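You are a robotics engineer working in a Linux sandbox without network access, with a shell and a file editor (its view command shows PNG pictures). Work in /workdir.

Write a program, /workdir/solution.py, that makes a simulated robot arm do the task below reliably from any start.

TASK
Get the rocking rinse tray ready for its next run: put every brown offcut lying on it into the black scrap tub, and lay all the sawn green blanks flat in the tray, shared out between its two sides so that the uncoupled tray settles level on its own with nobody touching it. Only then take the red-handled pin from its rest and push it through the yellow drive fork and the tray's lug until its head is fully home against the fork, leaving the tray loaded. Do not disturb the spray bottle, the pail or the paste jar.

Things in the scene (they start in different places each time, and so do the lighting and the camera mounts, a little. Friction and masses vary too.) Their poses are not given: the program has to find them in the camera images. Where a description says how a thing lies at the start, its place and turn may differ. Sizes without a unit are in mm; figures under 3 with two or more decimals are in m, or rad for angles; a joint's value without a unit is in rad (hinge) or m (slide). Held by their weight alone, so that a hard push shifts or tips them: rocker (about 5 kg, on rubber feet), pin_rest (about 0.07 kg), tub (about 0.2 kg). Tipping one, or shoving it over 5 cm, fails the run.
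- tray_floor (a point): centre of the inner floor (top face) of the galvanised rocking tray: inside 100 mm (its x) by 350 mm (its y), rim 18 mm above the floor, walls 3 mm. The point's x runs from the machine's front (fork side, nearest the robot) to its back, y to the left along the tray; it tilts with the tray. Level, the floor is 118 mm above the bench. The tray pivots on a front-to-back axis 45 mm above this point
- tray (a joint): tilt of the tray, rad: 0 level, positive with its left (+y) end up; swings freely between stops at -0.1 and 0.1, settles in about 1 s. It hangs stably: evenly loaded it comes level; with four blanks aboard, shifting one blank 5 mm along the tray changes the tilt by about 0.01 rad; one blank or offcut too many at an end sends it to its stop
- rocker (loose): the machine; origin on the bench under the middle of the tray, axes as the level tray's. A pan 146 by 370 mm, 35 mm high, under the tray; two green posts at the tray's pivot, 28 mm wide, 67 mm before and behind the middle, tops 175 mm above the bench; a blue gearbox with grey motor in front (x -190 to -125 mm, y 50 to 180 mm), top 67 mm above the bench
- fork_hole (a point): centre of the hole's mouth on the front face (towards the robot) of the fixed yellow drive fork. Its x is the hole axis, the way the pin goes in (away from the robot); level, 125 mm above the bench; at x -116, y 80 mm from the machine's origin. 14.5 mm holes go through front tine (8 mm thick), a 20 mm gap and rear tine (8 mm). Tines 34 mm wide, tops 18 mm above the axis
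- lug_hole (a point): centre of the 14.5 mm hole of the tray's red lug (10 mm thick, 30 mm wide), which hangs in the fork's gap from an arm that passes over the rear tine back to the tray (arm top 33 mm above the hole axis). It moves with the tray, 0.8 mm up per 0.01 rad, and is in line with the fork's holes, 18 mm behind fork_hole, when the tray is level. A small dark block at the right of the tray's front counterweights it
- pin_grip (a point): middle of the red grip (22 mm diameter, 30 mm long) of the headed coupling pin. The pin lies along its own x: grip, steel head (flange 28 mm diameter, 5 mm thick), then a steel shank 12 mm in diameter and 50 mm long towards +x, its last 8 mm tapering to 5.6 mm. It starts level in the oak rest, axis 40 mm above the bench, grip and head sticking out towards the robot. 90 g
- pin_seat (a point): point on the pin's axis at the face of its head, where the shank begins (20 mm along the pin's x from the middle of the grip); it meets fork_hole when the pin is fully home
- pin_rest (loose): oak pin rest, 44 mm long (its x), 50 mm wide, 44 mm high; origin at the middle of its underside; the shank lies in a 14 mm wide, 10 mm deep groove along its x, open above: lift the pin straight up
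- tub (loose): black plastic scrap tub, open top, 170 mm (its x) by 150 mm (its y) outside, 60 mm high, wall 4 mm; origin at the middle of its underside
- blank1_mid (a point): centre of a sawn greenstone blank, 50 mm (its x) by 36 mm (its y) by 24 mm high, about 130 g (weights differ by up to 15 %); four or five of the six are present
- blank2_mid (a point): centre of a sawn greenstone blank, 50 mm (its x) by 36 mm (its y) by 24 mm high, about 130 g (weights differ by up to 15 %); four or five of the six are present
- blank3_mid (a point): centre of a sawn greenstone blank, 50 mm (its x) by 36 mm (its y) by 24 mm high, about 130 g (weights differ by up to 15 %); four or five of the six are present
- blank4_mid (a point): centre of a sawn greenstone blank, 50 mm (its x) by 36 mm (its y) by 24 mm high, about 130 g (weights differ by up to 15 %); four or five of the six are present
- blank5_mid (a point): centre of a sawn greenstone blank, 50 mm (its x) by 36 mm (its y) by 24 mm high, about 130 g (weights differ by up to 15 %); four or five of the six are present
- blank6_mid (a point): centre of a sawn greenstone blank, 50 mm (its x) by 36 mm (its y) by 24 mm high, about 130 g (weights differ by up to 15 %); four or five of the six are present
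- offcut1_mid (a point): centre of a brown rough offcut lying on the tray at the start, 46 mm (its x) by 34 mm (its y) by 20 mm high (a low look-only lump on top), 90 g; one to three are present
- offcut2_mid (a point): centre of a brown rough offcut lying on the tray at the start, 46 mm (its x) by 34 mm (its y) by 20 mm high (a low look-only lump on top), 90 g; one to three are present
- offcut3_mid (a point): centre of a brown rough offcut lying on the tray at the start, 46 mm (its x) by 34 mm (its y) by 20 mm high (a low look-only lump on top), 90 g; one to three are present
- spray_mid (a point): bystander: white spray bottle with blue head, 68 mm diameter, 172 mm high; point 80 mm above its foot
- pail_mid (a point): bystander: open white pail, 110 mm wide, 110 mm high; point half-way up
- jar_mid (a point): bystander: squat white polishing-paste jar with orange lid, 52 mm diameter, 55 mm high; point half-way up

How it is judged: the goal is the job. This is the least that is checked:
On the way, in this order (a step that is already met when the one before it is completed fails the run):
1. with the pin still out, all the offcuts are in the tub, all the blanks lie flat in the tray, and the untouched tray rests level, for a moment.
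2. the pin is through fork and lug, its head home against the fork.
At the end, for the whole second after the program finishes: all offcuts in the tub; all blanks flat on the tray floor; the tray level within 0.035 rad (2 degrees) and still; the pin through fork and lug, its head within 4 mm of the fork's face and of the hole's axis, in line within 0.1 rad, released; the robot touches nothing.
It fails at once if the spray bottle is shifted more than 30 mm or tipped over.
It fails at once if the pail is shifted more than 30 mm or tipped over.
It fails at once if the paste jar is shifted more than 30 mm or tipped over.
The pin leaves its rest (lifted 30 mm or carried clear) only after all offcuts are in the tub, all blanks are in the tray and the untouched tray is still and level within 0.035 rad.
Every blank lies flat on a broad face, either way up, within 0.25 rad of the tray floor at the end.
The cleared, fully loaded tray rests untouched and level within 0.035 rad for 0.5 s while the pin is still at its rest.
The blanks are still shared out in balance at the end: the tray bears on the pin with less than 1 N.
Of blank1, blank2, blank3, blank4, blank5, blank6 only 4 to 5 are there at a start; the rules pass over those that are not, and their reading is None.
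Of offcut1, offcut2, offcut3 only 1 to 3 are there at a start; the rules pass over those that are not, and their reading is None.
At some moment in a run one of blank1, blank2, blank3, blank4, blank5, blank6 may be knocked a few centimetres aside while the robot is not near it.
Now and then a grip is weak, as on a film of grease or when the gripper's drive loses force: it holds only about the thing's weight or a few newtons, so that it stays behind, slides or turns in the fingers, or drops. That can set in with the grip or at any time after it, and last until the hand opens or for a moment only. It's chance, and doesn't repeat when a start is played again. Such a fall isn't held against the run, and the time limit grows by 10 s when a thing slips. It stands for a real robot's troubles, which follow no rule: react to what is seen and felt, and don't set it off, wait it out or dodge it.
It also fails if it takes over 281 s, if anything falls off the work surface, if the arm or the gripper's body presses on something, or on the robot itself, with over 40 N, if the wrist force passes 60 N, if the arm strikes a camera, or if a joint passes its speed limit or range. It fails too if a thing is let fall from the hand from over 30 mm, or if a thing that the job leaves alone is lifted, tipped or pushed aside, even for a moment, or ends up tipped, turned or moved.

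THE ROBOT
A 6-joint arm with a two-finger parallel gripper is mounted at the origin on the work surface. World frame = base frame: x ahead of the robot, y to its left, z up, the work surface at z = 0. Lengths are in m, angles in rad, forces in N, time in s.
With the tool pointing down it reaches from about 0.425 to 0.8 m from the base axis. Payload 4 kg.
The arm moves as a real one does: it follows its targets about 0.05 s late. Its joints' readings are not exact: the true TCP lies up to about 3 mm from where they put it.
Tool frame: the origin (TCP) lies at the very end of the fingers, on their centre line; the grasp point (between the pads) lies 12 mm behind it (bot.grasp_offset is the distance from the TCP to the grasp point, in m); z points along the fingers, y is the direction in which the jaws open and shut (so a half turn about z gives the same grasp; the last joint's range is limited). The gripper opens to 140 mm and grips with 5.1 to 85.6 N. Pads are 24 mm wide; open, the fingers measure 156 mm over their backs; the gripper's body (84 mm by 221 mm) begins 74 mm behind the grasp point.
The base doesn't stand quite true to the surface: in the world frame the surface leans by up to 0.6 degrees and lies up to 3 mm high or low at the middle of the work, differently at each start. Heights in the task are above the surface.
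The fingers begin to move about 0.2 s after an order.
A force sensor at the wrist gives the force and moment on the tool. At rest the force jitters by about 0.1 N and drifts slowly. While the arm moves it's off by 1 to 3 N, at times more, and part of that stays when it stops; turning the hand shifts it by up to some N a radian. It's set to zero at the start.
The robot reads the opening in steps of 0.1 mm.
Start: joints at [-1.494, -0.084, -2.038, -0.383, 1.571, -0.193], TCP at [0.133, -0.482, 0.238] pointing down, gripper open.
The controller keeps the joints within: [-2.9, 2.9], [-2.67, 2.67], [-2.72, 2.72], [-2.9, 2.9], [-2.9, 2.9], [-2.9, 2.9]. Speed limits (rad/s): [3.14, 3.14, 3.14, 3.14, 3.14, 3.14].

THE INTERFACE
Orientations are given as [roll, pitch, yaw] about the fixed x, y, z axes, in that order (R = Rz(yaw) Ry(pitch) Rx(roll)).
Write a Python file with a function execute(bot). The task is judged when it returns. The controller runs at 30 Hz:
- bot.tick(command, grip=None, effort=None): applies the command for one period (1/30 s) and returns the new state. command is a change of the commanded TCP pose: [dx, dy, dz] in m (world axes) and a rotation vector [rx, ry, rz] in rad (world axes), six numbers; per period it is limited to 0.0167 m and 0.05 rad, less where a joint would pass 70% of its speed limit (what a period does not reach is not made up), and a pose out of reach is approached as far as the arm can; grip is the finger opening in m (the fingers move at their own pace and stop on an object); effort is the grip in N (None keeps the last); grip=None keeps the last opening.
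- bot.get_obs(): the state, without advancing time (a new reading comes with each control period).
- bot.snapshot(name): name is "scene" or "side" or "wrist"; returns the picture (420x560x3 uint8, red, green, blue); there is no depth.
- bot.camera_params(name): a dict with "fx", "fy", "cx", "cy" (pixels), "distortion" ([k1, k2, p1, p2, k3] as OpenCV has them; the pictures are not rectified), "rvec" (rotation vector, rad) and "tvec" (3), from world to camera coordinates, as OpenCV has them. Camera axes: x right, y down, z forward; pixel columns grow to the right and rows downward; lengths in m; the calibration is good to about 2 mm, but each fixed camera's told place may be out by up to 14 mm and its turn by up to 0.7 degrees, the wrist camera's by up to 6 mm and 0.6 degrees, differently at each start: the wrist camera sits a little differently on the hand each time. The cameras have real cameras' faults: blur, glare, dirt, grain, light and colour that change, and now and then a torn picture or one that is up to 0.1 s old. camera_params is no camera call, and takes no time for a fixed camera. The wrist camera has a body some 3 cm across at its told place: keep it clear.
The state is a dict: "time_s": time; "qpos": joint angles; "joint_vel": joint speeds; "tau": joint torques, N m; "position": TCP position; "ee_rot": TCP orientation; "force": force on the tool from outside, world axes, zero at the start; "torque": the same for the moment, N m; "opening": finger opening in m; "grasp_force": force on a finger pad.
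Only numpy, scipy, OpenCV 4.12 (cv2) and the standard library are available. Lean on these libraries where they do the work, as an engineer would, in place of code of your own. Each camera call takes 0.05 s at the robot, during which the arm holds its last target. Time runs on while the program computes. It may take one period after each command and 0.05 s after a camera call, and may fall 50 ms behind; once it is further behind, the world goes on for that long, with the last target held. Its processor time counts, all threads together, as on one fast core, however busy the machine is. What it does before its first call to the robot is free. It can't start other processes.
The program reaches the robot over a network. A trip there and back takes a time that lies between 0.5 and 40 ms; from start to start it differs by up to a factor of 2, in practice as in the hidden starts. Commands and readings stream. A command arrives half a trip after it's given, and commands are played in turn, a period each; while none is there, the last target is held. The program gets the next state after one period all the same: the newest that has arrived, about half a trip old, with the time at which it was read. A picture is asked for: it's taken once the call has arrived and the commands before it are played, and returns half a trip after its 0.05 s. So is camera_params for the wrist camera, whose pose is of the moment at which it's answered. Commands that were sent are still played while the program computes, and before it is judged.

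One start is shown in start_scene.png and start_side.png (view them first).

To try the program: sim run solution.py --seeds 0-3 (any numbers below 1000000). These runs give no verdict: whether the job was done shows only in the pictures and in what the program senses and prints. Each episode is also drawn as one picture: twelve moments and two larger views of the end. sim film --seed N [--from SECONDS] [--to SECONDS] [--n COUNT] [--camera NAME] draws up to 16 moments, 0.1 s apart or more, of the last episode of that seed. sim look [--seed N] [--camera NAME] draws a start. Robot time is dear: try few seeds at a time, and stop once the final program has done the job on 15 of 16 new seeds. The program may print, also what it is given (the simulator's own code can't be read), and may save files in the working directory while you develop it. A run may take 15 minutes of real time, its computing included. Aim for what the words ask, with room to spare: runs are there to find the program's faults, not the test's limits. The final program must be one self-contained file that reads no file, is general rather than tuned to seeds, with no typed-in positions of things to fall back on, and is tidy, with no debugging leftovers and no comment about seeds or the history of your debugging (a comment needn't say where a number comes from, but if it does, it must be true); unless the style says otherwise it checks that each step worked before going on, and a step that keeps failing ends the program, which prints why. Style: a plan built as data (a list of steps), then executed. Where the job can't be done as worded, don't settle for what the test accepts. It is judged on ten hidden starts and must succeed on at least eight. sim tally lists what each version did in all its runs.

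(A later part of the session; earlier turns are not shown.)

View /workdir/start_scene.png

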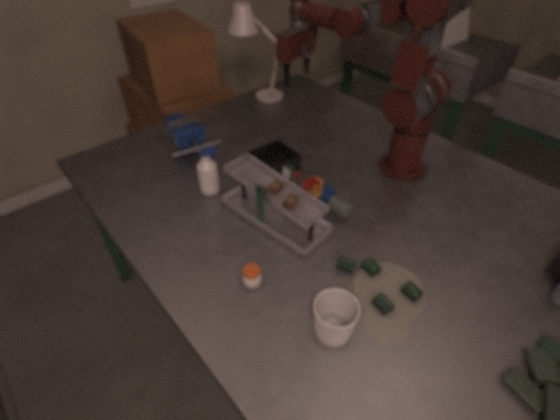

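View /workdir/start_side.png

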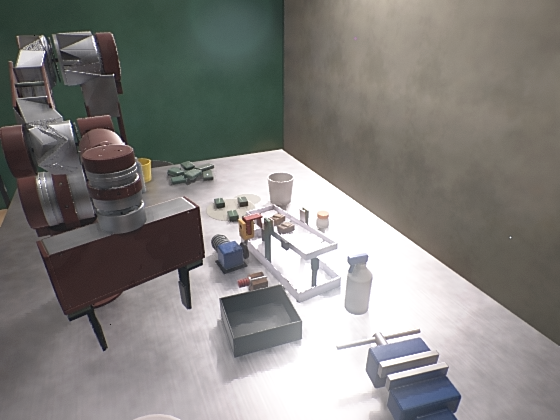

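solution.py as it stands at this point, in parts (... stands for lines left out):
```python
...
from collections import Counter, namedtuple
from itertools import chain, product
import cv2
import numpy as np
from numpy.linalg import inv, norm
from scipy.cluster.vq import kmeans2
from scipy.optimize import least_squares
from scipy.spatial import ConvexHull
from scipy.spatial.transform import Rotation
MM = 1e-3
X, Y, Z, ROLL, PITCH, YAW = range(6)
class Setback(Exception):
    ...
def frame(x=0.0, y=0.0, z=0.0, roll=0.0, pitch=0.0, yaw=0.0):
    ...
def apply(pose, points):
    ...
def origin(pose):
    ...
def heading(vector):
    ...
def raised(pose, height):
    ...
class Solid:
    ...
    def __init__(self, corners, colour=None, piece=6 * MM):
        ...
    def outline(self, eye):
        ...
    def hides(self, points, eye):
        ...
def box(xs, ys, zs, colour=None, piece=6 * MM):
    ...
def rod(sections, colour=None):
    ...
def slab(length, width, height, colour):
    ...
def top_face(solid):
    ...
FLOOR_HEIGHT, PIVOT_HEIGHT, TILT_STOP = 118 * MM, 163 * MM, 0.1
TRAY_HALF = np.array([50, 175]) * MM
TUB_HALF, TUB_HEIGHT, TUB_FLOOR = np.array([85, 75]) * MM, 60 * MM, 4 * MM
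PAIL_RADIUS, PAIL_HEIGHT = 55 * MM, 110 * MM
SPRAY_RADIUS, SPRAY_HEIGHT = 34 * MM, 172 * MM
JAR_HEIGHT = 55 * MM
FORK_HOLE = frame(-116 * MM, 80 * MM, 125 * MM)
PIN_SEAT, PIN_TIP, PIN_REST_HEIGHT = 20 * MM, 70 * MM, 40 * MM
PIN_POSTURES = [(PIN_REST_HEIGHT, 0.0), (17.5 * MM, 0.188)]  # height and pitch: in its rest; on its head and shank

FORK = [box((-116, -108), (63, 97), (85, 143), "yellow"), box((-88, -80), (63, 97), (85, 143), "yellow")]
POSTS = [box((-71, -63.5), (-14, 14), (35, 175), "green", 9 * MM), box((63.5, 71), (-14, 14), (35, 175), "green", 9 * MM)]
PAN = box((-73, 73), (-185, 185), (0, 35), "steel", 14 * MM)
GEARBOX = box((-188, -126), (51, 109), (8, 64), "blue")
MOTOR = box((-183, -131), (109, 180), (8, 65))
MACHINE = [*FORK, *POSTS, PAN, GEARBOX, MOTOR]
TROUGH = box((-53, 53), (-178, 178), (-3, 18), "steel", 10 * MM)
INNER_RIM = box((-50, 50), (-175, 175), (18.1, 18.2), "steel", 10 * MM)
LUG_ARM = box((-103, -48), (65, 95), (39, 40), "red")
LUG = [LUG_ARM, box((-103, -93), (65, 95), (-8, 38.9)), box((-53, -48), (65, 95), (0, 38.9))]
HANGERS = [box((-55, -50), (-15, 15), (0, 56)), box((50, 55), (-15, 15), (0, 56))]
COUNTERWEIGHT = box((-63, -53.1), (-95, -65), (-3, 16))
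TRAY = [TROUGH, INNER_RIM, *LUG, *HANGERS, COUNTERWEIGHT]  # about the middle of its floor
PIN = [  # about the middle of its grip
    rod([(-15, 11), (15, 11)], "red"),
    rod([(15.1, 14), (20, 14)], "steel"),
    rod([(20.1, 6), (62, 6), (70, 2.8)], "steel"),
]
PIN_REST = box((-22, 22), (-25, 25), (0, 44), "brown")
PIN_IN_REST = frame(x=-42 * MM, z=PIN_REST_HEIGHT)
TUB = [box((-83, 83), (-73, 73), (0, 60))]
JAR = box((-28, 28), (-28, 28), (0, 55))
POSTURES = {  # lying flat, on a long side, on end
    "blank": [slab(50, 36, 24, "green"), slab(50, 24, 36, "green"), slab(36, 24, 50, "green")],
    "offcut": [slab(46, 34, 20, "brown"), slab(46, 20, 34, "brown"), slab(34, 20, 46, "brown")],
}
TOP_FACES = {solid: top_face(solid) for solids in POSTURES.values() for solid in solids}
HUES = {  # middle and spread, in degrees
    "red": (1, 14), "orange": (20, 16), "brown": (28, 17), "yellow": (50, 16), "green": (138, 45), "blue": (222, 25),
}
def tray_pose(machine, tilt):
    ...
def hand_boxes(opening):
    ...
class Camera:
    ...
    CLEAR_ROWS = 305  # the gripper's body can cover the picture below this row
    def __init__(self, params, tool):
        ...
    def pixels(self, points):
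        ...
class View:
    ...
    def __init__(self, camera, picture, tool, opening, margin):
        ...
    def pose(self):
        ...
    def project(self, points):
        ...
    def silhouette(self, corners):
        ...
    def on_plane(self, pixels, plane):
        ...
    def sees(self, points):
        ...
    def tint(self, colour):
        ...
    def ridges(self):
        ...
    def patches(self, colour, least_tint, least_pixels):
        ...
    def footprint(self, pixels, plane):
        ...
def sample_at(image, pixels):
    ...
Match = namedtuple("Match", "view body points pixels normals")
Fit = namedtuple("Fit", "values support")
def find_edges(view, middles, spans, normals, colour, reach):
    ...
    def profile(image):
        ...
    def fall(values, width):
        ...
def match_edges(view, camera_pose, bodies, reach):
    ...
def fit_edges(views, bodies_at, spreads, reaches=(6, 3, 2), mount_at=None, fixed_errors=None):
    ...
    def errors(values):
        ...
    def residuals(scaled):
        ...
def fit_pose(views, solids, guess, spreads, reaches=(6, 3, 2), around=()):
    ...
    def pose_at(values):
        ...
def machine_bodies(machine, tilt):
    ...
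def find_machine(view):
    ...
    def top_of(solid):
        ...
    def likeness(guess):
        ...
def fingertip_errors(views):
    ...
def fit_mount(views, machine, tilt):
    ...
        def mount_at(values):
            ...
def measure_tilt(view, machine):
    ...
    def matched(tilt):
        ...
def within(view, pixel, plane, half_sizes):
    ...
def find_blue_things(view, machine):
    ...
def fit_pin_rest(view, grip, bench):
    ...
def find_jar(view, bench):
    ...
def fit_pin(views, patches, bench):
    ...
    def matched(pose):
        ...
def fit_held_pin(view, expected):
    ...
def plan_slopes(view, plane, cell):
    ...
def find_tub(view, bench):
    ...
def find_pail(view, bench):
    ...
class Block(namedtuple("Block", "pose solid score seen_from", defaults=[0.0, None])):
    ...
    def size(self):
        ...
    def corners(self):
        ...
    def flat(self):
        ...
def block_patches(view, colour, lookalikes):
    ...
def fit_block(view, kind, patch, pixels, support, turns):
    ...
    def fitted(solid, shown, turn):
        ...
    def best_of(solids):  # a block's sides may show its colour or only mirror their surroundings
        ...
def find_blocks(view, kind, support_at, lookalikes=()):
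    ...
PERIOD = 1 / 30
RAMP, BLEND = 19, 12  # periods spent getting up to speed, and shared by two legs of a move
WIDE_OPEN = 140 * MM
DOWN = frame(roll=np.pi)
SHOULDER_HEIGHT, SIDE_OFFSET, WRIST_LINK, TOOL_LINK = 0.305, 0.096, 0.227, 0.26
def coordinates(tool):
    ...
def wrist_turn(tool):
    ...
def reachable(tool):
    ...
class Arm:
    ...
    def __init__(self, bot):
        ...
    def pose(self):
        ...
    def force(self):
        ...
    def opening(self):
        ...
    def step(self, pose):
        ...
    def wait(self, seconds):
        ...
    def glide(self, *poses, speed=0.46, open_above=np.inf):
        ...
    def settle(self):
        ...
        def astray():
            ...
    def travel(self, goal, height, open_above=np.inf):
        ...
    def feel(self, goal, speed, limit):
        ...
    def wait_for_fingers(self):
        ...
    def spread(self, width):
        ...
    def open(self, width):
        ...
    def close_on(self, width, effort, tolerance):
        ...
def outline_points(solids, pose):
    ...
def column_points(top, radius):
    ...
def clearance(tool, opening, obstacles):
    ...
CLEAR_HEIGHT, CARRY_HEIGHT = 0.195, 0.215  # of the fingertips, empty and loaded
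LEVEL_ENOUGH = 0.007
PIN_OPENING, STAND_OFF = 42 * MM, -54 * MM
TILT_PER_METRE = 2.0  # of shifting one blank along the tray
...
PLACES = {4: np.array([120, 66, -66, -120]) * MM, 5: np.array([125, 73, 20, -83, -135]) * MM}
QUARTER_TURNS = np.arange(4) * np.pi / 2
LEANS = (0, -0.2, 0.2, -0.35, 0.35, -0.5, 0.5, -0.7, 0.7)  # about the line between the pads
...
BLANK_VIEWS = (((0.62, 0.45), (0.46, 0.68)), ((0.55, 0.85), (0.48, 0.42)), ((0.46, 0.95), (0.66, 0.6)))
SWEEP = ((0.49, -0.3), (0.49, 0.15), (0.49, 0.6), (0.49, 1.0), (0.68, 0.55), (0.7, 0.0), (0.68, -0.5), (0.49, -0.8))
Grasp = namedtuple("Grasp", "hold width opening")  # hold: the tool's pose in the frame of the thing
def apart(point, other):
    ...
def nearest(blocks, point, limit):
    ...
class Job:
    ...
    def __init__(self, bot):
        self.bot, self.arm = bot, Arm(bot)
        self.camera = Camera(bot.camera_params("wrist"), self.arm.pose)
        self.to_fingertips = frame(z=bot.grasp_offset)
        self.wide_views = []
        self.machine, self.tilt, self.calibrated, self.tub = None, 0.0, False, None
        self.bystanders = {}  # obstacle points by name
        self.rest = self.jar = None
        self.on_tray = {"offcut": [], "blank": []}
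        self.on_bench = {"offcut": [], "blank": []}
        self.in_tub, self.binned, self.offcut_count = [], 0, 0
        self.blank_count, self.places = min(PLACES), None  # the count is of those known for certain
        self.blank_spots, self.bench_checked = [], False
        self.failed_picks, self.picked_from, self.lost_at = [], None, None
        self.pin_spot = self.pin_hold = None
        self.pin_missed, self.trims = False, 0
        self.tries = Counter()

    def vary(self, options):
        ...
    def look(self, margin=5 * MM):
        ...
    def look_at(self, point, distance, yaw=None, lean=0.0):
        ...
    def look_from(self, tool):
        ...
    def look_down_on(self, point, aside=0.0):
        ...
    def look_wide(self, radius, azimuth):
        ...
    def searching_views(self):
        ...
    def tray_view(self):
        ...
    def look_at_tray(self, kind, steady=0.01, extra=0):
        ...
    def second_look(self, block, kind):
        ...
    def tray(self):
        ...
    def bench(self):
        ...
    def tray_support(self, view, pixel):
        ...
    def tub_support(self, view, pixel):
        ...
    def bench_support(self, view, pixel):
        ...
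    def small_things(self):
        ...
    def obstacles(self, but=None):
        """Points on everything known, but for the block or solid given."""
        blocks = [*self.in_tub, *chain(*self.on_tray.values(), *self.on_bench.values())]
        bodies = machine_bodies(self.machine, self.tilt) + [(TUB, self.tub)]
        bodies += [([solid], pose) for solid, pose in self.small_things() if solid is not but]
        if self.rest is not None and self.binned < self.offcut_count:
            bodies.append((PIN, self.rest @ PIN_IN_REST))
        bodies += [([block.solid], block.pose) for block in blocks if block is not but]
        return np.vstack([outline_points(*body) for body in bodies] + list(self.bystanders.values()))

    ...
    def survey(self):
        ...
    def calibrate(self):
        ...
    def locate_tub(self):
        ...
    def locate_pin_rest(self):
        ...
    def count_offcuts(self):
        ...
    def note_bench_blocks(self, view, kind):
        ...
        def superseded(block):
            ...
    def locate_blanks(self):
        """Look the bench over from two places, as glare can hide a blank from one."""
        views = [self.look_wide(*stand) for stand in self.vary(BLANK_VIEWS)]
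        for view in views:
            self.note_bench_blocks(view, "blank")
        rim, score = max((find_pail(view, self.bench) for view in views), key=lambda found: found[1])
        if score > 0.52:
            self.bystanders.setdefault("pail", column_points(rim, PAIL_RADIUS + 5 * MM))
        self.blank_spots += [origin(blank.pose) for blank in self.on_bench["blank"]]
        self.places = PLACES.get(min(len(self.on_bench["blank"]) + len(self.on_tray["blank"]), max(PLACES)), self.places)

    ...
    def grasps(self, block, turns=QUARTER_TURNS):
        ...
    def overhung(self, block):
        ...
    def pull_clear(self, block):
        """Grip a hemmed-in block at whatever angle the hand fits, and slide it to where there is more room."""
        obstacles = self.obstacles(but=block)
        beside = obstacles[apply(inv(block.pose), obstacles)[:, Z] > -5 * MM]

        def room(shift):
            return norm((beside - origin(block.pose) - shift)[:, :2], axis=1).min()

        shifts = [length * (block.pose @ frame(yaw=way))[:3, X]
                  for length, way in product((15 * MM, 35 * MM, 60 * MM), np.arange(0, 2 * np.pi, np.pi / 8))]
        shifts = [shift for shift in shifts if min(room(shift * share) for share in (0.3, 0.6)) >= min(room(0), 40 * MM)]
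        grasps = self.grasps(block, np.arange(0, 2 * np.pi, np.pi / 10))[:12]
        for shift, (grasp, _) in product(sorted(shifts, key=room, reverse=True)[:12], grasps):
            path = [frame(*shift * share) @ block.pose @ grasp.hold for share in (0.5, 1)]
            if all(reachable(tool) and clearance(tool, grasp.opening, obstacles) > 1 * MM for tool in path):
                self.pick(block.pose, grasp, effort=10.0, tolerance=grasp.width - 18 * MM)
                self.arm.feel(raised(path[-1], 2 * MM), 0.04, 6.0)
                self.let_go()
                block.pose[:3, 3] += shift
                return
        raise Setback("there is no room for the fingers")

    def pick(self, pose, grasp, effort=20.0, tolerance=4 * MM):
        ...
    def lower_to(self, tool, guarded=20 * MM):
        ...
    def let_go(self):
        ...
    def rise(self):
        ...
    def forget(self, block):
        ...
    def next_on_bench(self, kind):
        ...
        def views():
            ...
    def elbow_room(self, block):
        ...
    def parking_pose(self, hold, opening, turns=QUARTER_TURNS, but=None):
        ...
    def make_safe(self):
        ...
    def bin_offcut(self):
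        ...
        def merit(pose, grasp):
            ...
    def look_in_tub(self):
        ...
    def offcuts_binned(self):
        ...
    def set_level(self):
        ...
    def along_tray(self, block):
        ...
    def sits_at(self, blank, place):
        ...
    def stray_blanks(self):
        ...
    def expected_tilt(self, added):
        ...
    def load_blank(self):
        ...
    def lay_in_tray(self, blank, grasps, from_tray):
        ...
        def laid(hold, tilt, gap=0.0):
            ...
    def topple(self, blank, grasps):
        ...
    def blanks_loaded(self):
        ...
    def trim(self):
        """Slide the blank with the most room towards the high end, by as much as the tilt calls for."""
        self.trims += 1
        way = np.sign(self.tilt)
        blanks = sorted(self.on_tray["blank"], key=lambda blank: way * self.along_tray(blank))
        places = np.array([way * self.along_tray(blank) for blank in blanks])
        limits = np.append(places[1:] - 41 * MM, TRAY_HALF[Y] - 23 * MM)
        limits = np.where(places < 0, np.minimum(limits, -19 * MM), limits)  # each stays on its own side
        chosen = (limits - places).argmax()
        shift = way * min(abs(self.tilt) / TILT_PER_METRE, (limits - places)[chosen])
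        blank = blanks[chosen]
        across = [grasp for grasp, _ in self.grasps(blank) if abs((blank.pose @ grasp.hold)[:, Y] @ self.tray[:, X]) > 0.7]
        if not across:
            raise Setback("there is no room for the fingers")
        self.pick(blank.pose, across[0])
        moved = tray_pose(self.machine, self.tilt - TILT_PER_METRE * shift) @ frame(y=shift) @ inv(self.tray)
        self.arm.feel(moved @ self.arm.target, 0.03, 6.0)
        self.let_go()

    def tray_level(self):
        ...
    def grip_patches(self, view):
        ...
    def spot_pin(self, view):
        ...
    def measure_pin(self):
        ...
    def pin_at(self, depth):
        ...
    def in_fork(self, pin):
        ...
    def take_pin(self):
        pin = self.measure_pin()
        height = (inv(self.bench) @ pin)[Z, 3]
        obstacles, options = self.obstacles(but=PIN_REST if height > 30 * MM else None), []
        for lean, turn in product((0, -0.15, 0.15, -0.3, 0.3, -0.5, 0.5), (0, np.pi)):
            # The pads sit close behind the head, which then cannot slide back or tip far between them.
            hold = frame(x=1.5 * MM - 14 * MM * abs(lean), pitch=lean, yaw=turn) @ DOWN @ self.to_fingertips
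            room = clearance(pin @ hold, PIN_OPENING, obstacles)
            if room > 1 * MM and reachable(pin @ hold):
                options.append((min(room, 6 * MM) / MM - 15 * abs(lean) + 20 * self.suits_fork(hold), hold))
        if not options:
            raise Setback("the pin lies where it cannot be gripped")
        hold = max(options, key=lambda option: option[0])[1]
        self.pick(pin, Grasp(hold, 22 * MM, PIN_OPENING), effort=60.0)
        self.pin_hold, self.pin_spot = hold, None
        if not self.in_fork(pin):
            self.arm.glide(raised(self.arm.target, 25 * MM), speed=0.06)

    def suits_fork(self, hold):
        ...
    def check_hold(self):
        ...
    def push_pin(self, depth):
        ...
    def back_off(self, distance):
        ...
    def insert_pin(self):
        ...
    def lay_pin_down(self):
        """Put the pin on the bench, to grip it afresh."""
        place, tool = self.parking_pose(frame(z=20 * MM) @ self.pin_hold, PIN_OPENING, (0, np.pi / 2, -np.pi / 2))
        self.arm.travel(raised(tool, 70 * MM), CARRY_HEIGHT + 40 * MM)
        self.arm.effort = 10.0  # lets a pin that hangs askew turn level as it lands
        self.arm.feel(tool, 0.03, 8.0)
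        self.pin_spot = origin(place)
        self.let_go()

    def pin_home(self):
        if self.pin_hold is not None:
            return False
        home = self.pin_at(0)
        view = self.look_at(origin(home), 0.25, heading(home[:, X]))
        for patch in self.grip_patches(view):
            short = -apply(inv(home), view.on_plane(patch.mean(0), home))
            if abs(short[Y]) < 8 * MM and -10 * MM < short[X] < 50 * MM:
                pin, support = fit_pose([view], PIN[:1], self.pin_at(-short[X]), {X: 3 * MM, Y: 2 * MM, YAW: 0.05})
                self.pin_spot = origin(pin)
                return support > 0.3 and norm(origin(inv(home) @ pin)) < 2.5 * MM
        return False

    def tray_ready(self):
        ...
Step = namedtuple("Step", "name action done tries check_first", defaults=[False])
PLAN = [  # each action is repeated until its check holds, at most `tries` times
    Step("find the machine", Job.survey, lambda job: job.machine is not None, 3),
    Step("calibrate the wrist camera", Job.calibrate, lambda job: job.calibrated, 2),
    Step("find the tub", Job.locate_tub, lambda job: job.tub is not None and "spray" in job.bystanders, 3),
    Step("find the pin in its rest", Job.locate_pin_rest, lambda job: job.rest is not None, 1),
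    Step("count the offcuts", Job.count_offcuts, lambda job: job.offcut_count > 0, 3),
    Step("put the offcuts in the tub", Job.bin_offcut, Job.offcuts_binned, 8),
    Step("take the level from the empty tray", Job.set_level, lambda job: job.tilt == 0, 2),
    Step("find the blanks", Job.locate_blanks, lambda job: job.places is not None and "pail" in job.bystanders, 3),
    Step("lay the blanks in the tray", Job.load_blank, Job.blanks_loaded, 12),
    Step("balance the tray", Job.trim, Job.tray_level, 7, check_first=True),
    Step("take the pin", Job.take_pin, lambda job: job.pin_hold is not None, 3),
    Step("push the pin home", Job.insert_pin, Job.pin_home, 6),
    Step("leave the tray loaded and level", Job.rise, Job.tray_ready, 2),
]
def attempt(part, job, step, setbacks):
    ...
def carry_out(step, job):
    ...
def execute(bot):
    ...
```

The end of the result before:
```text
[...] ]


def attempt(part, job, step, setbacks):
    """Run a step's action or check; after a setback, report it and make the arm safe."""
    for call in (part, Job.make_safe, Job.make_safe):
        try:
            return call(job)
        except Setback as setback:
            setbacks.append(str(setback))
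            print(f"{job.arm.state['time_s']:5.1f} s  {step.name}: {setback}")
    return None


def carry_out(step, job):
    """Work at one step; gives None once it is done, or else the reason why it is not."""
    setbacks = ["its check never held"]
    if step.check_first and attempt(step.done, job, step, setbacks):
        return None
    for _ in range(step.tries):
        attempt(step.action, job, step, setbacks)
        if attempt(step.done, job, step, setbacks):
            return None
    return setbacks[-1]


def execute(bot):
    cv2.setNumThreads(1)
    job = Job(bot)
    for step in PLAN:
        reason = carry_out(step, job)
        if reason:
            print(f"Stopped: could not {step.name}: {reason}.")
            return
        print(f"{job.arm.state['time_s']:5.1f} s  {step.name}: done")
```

```bash
cd /workdir; python3 - <<'E'
exec(open('dev/ed.py').read())
with F('d_job.py') as f:
    f.r('''        if self.rest is not None and self.binned < self.offcut_count:
            bodies.append((PIN, self.rest @ PIN_IN_REST))
''','''        if self.pin_untouched and but is not PIN_REST:
            bodies.append((PIN, self.rest @ PIN_IN_REST))
''')
    f.r("        self.pin_missed, self.trims = False, 0\n","        self.pin_untouched, self.pin_missed, self.pin_gap = True, False, None\n")
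    f.r("self.blank_spots, self.bench_checked = [], False","self.blank_spots, self.bench_checked, self.trims = [], False, 0")
    f.r('''        pin = self.measure_pin()
''','''        pin = self.measure_pin()
        self.pin_untouched = False
''')
    f.r("if self.pin_untouched and but is not PIN_REST:","if self.pin_untouched:")
    f.r('''        self.places = PLACES.get(min(len(self.on_bench["blank"]) + len(self.on_tray["blank"]), max(PLACES)), self.places)
''','''        count = len(self.on_bench["blank"]) + len(self.on_tray["blank"])
        self.places = PLACES.get(min(count, max(PLACES)), self.places)
''')
    f.r('''        shifts = [shift for shift in shifts if min(room(shift * share) for share in (0.3, 0.6)) >= min(room(0), 40 * MM)]
''','''        shifts = [shift for shift in shifts if min(room(shift / 3), room(shift * 2 / 3)) >= min(room(0), 40 * MM)]
''')
    f.r('''        across = [grasp for grasp, _ in self.grasps(blank) if abs(''','''        across = [grasp for grasp, _ in self.grasps(blank)
                  if abs(''')
    f.r('''                self.pin_spot = origin(pin)
                return support > 0.3 and norm(origin(inv(home) @ pin)) < 2.5 * MM
''','''                self.pin_spot, self.pin_gap = origin(pin), norm(origin(inv(home) @ pin))
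                return support > 0.3 and self.pin_gap < 2.5 * MM
''')
    f.r('''        place, tool = self.parking_pose(frame(z=20 * MM) @ self.pin_hold, PIN_OPENING, (0, np.pi / 2, -np.pi / 2))
''','''        turns = (0, np.pi / 2, -np.pi / 2)  # never pointing at the robot, which the last joint cannot follow
        place, tool = self.parking_pose(frame(z=20 * MM) @ self.pin_hold, PIN_OPENING, turns)
''')
    f.s+='''    print(f"Ready: {job.offcut_count} offcut(s) in the tub, {len(job.on_tray['blank'])} blanks in the tray, "
          f"tilt {job.tilt:+.3f} rad, pin {job.pin_gap / MM:.1f} mm from home.")
'''
with F('a_model.py') as f:
    f.between("POSTS = [","PAN =",'POSTS = [box((63.5 * side, 71 * side), (-14, 14), (35, 175), "green", 9 * MM) for side in (-1, 1)]\n')
    f.r('''PIN_POSTURES = [(PIN_REST_HEIGHT, 0.0), (17.5 * MM, 0.188)]  # height and pitch: in its rest; on its head and shank''','''PIN_POSTURES = [(PIN_REST_HEIGHT, 0.0), (17.5 * MM, 0.188)]  # height and pitch in its rest, and on the bench''')
E
cat src/*.py > solution.py; wc -l src/*.py; awk 'length>120{print FILENAME": "FNR": "$0}' src/*.py; grep -E '^\s*(def|class) ' solution.py | awk '{print $2}' | cut -d'(' -f1 | sort | uniq -d; sed -n 100,165p src/a_model.py
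```

```text
  166 src/a_model.py
  476 src/b_vision.py
  191 src/c_arm.py
  734 src/d_job.py
 1567 total
src/a_model.py: 155:     """The two fingers, their slides, the body, the wrist and the camera as (low corner, high corner) in the tool frame."""
src/b_vision.py: 299:         elif length > 35 * MM and view.sees(apply(head, np.array(list(product((-1, 1), (-1, 1), [0]))) * (length, width, 0) / 1.8)):
src/b_vision.py: 467:             blocks.append(fit_block(view, kind, patch, pixels, support, (0,) if length > 1.2 * width else (0, np.pi / 2)))
src/d_job.py: 424:         return blank.flat and abs(local[Y, 3] - place) < 12 * MM and abs(local[X, 3]) < 10 * MM and abs(local[Y, X]) < 0.2
__init__
matched
pose
    corners[:, Z] = corners[:, Z].clip(corners[:, Z].max() - 1 * MM)
    return Solid(corners, solid.colour, 7 * MM)


# ---------------------------------------------------------------- the things

FLOOR_HEIGHT, PIVOT_HEIGHT, TILT_STOP = 118 * MM, 163 * MM, 0.1
TRAY_HALF = np.array([50, 175]) * MM
TUB_HALF, TUB_HEIGHT, TUB_FLOOR = np.array([85, 75]) * MM, 60 * MM, 4 * MM
PAIL_RADIUS, PAIL_HEIGHT = 55 * MM, 110 * MM
SPRAY_RADIUS, SPRAY_HEIGHT = 34 * MM, 172 * MM
JAR_HEIGHT = 55 * MM
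FORK_HOLE = frame(-116 * MM, 80 * MM, 125 * MM)
PIN_SEAT, PIN_TIP, PIN_REST_HEIGHT = 20 * MM, 70 * MM, 40 * MM
PIN_POSTURES = [(PIN_REST_HEIGHT, 0.0), (17.5 * MM, 0.188)]  # height and pitch in its rest, and on the bench

FORK = [box((-116, -108), (63, 97), (85, 143), "yellow"), box((-88, -80), (63, 97), (85, 143), "yellow")]
POSTS = [box((63.5 * side, 71 * side), (-14, 14), (35, 175), "green", 9 * MM) for side in (-1, 1)]
PAN = box((-73, 73), (-185, 185), (0, 35), "steel", 14 * MM)
GEARBOX = box((-188, -126), (51, 109), (8, 64), "blue")
MOTOR = box((-183, -131), (109, 180), (8, 65))
MACHINE = [*FORK, *POSTS, PAN, GEARBOX, MOTOR]

TROUGH = box((-53, 53), (-178, 178), (-3, 18), "steel", 10 * MM)
INNER_RIM = box((-50, 50), (-175, 175), (18.1, 18.2), "steel", 10 * MM)
LUG_ARM = box((-103, -48), (65, 95), (39, 40), "red")
LUG = [LUG_ARM, box((-103, -93), (65, 95), (-8, 38.9)), box((-53, -48), (65, 95), (0, 38.9))]
HANGERS = [box((-55, -50), (-15, 15), (0, 56)), box((50, 55), (-15, 15), (0, 56))]
COUNTERWEIGHT = box((-63, -53.1), (-95, -65), (-3, 16))
TRAY = [TROUGH, INNER_RIM, *LUG, *HANGERS, COUNTERWEIGHT]  # about the middle of its floor

PIN = [  # about the middle of its grip
    rod([(-15, 11), (15, 11)], "red"),
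    rod([(15.1, 14), (20, 14)], "steel"),
    rod([(20.1, 6), (62, 6), (70, 2.8)], "steel"),
]
PIN_REST = box((-22, 22), (-25, 25), (0, 44), "brown")
PIN_IN_REST = frame(x=-42 * MM, z=PIN_REST_HEIGHT)
TUB = [box((-83, 83), (-73, 73), (0, 60))]
JAR = box((-28, 28), (-28, 28), (0, 55))
POSTURES = {  # lying flat, on a long side, on end
    "blank": [slab(50, 36, 24, "green"), slab(50, 24, 36, "green"), slab(36, 24, 50, "green")],
    "offcut": [slab(46, 34, 20, "brown"), slab(46, 20, 34, "brown"), slab(34, 20, 46, "brown")],
}
TOP_FACES = {solid: top_face(solid) for solids in POSTURES.values() for solid in solids}
HUES = {  # middle and spread, in degrees
    "red": (1, 14), "orange": (20, 16), "brown": (28, 17), "yellow": (50, 16), "green": (138, 45), "blue": (222, 25),
}


def tray_pose(machine, tilt):
    return machine @ frame(z=PIVOT_HEIGHT, roll=tilt) @ frame(z=FLOOR_HEIGHT - PIVOT_HEIGHT)


def hand_boxes(opening):
    """The two fingers, their slides, the body, the wrist and the camera as (low corner, high corner) in the tool frame."""
    gap = opening / 2 / MM
    return np.array([
        [(-12, gap, -86), (12, gap + 8, 0)],
        [(-12, -gap - 8, -86), (12, -gap, 0)],
        [(-24, -gap - 45, -100), (24, gap + 45, -84)],
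        [(-32, -113, -190), (32, 113, -93)],
        [(-44, -44, -300), (44, 44, -190)],
        [(58, 3, -205), (98, 43, -160)],
    ]) * MM
```

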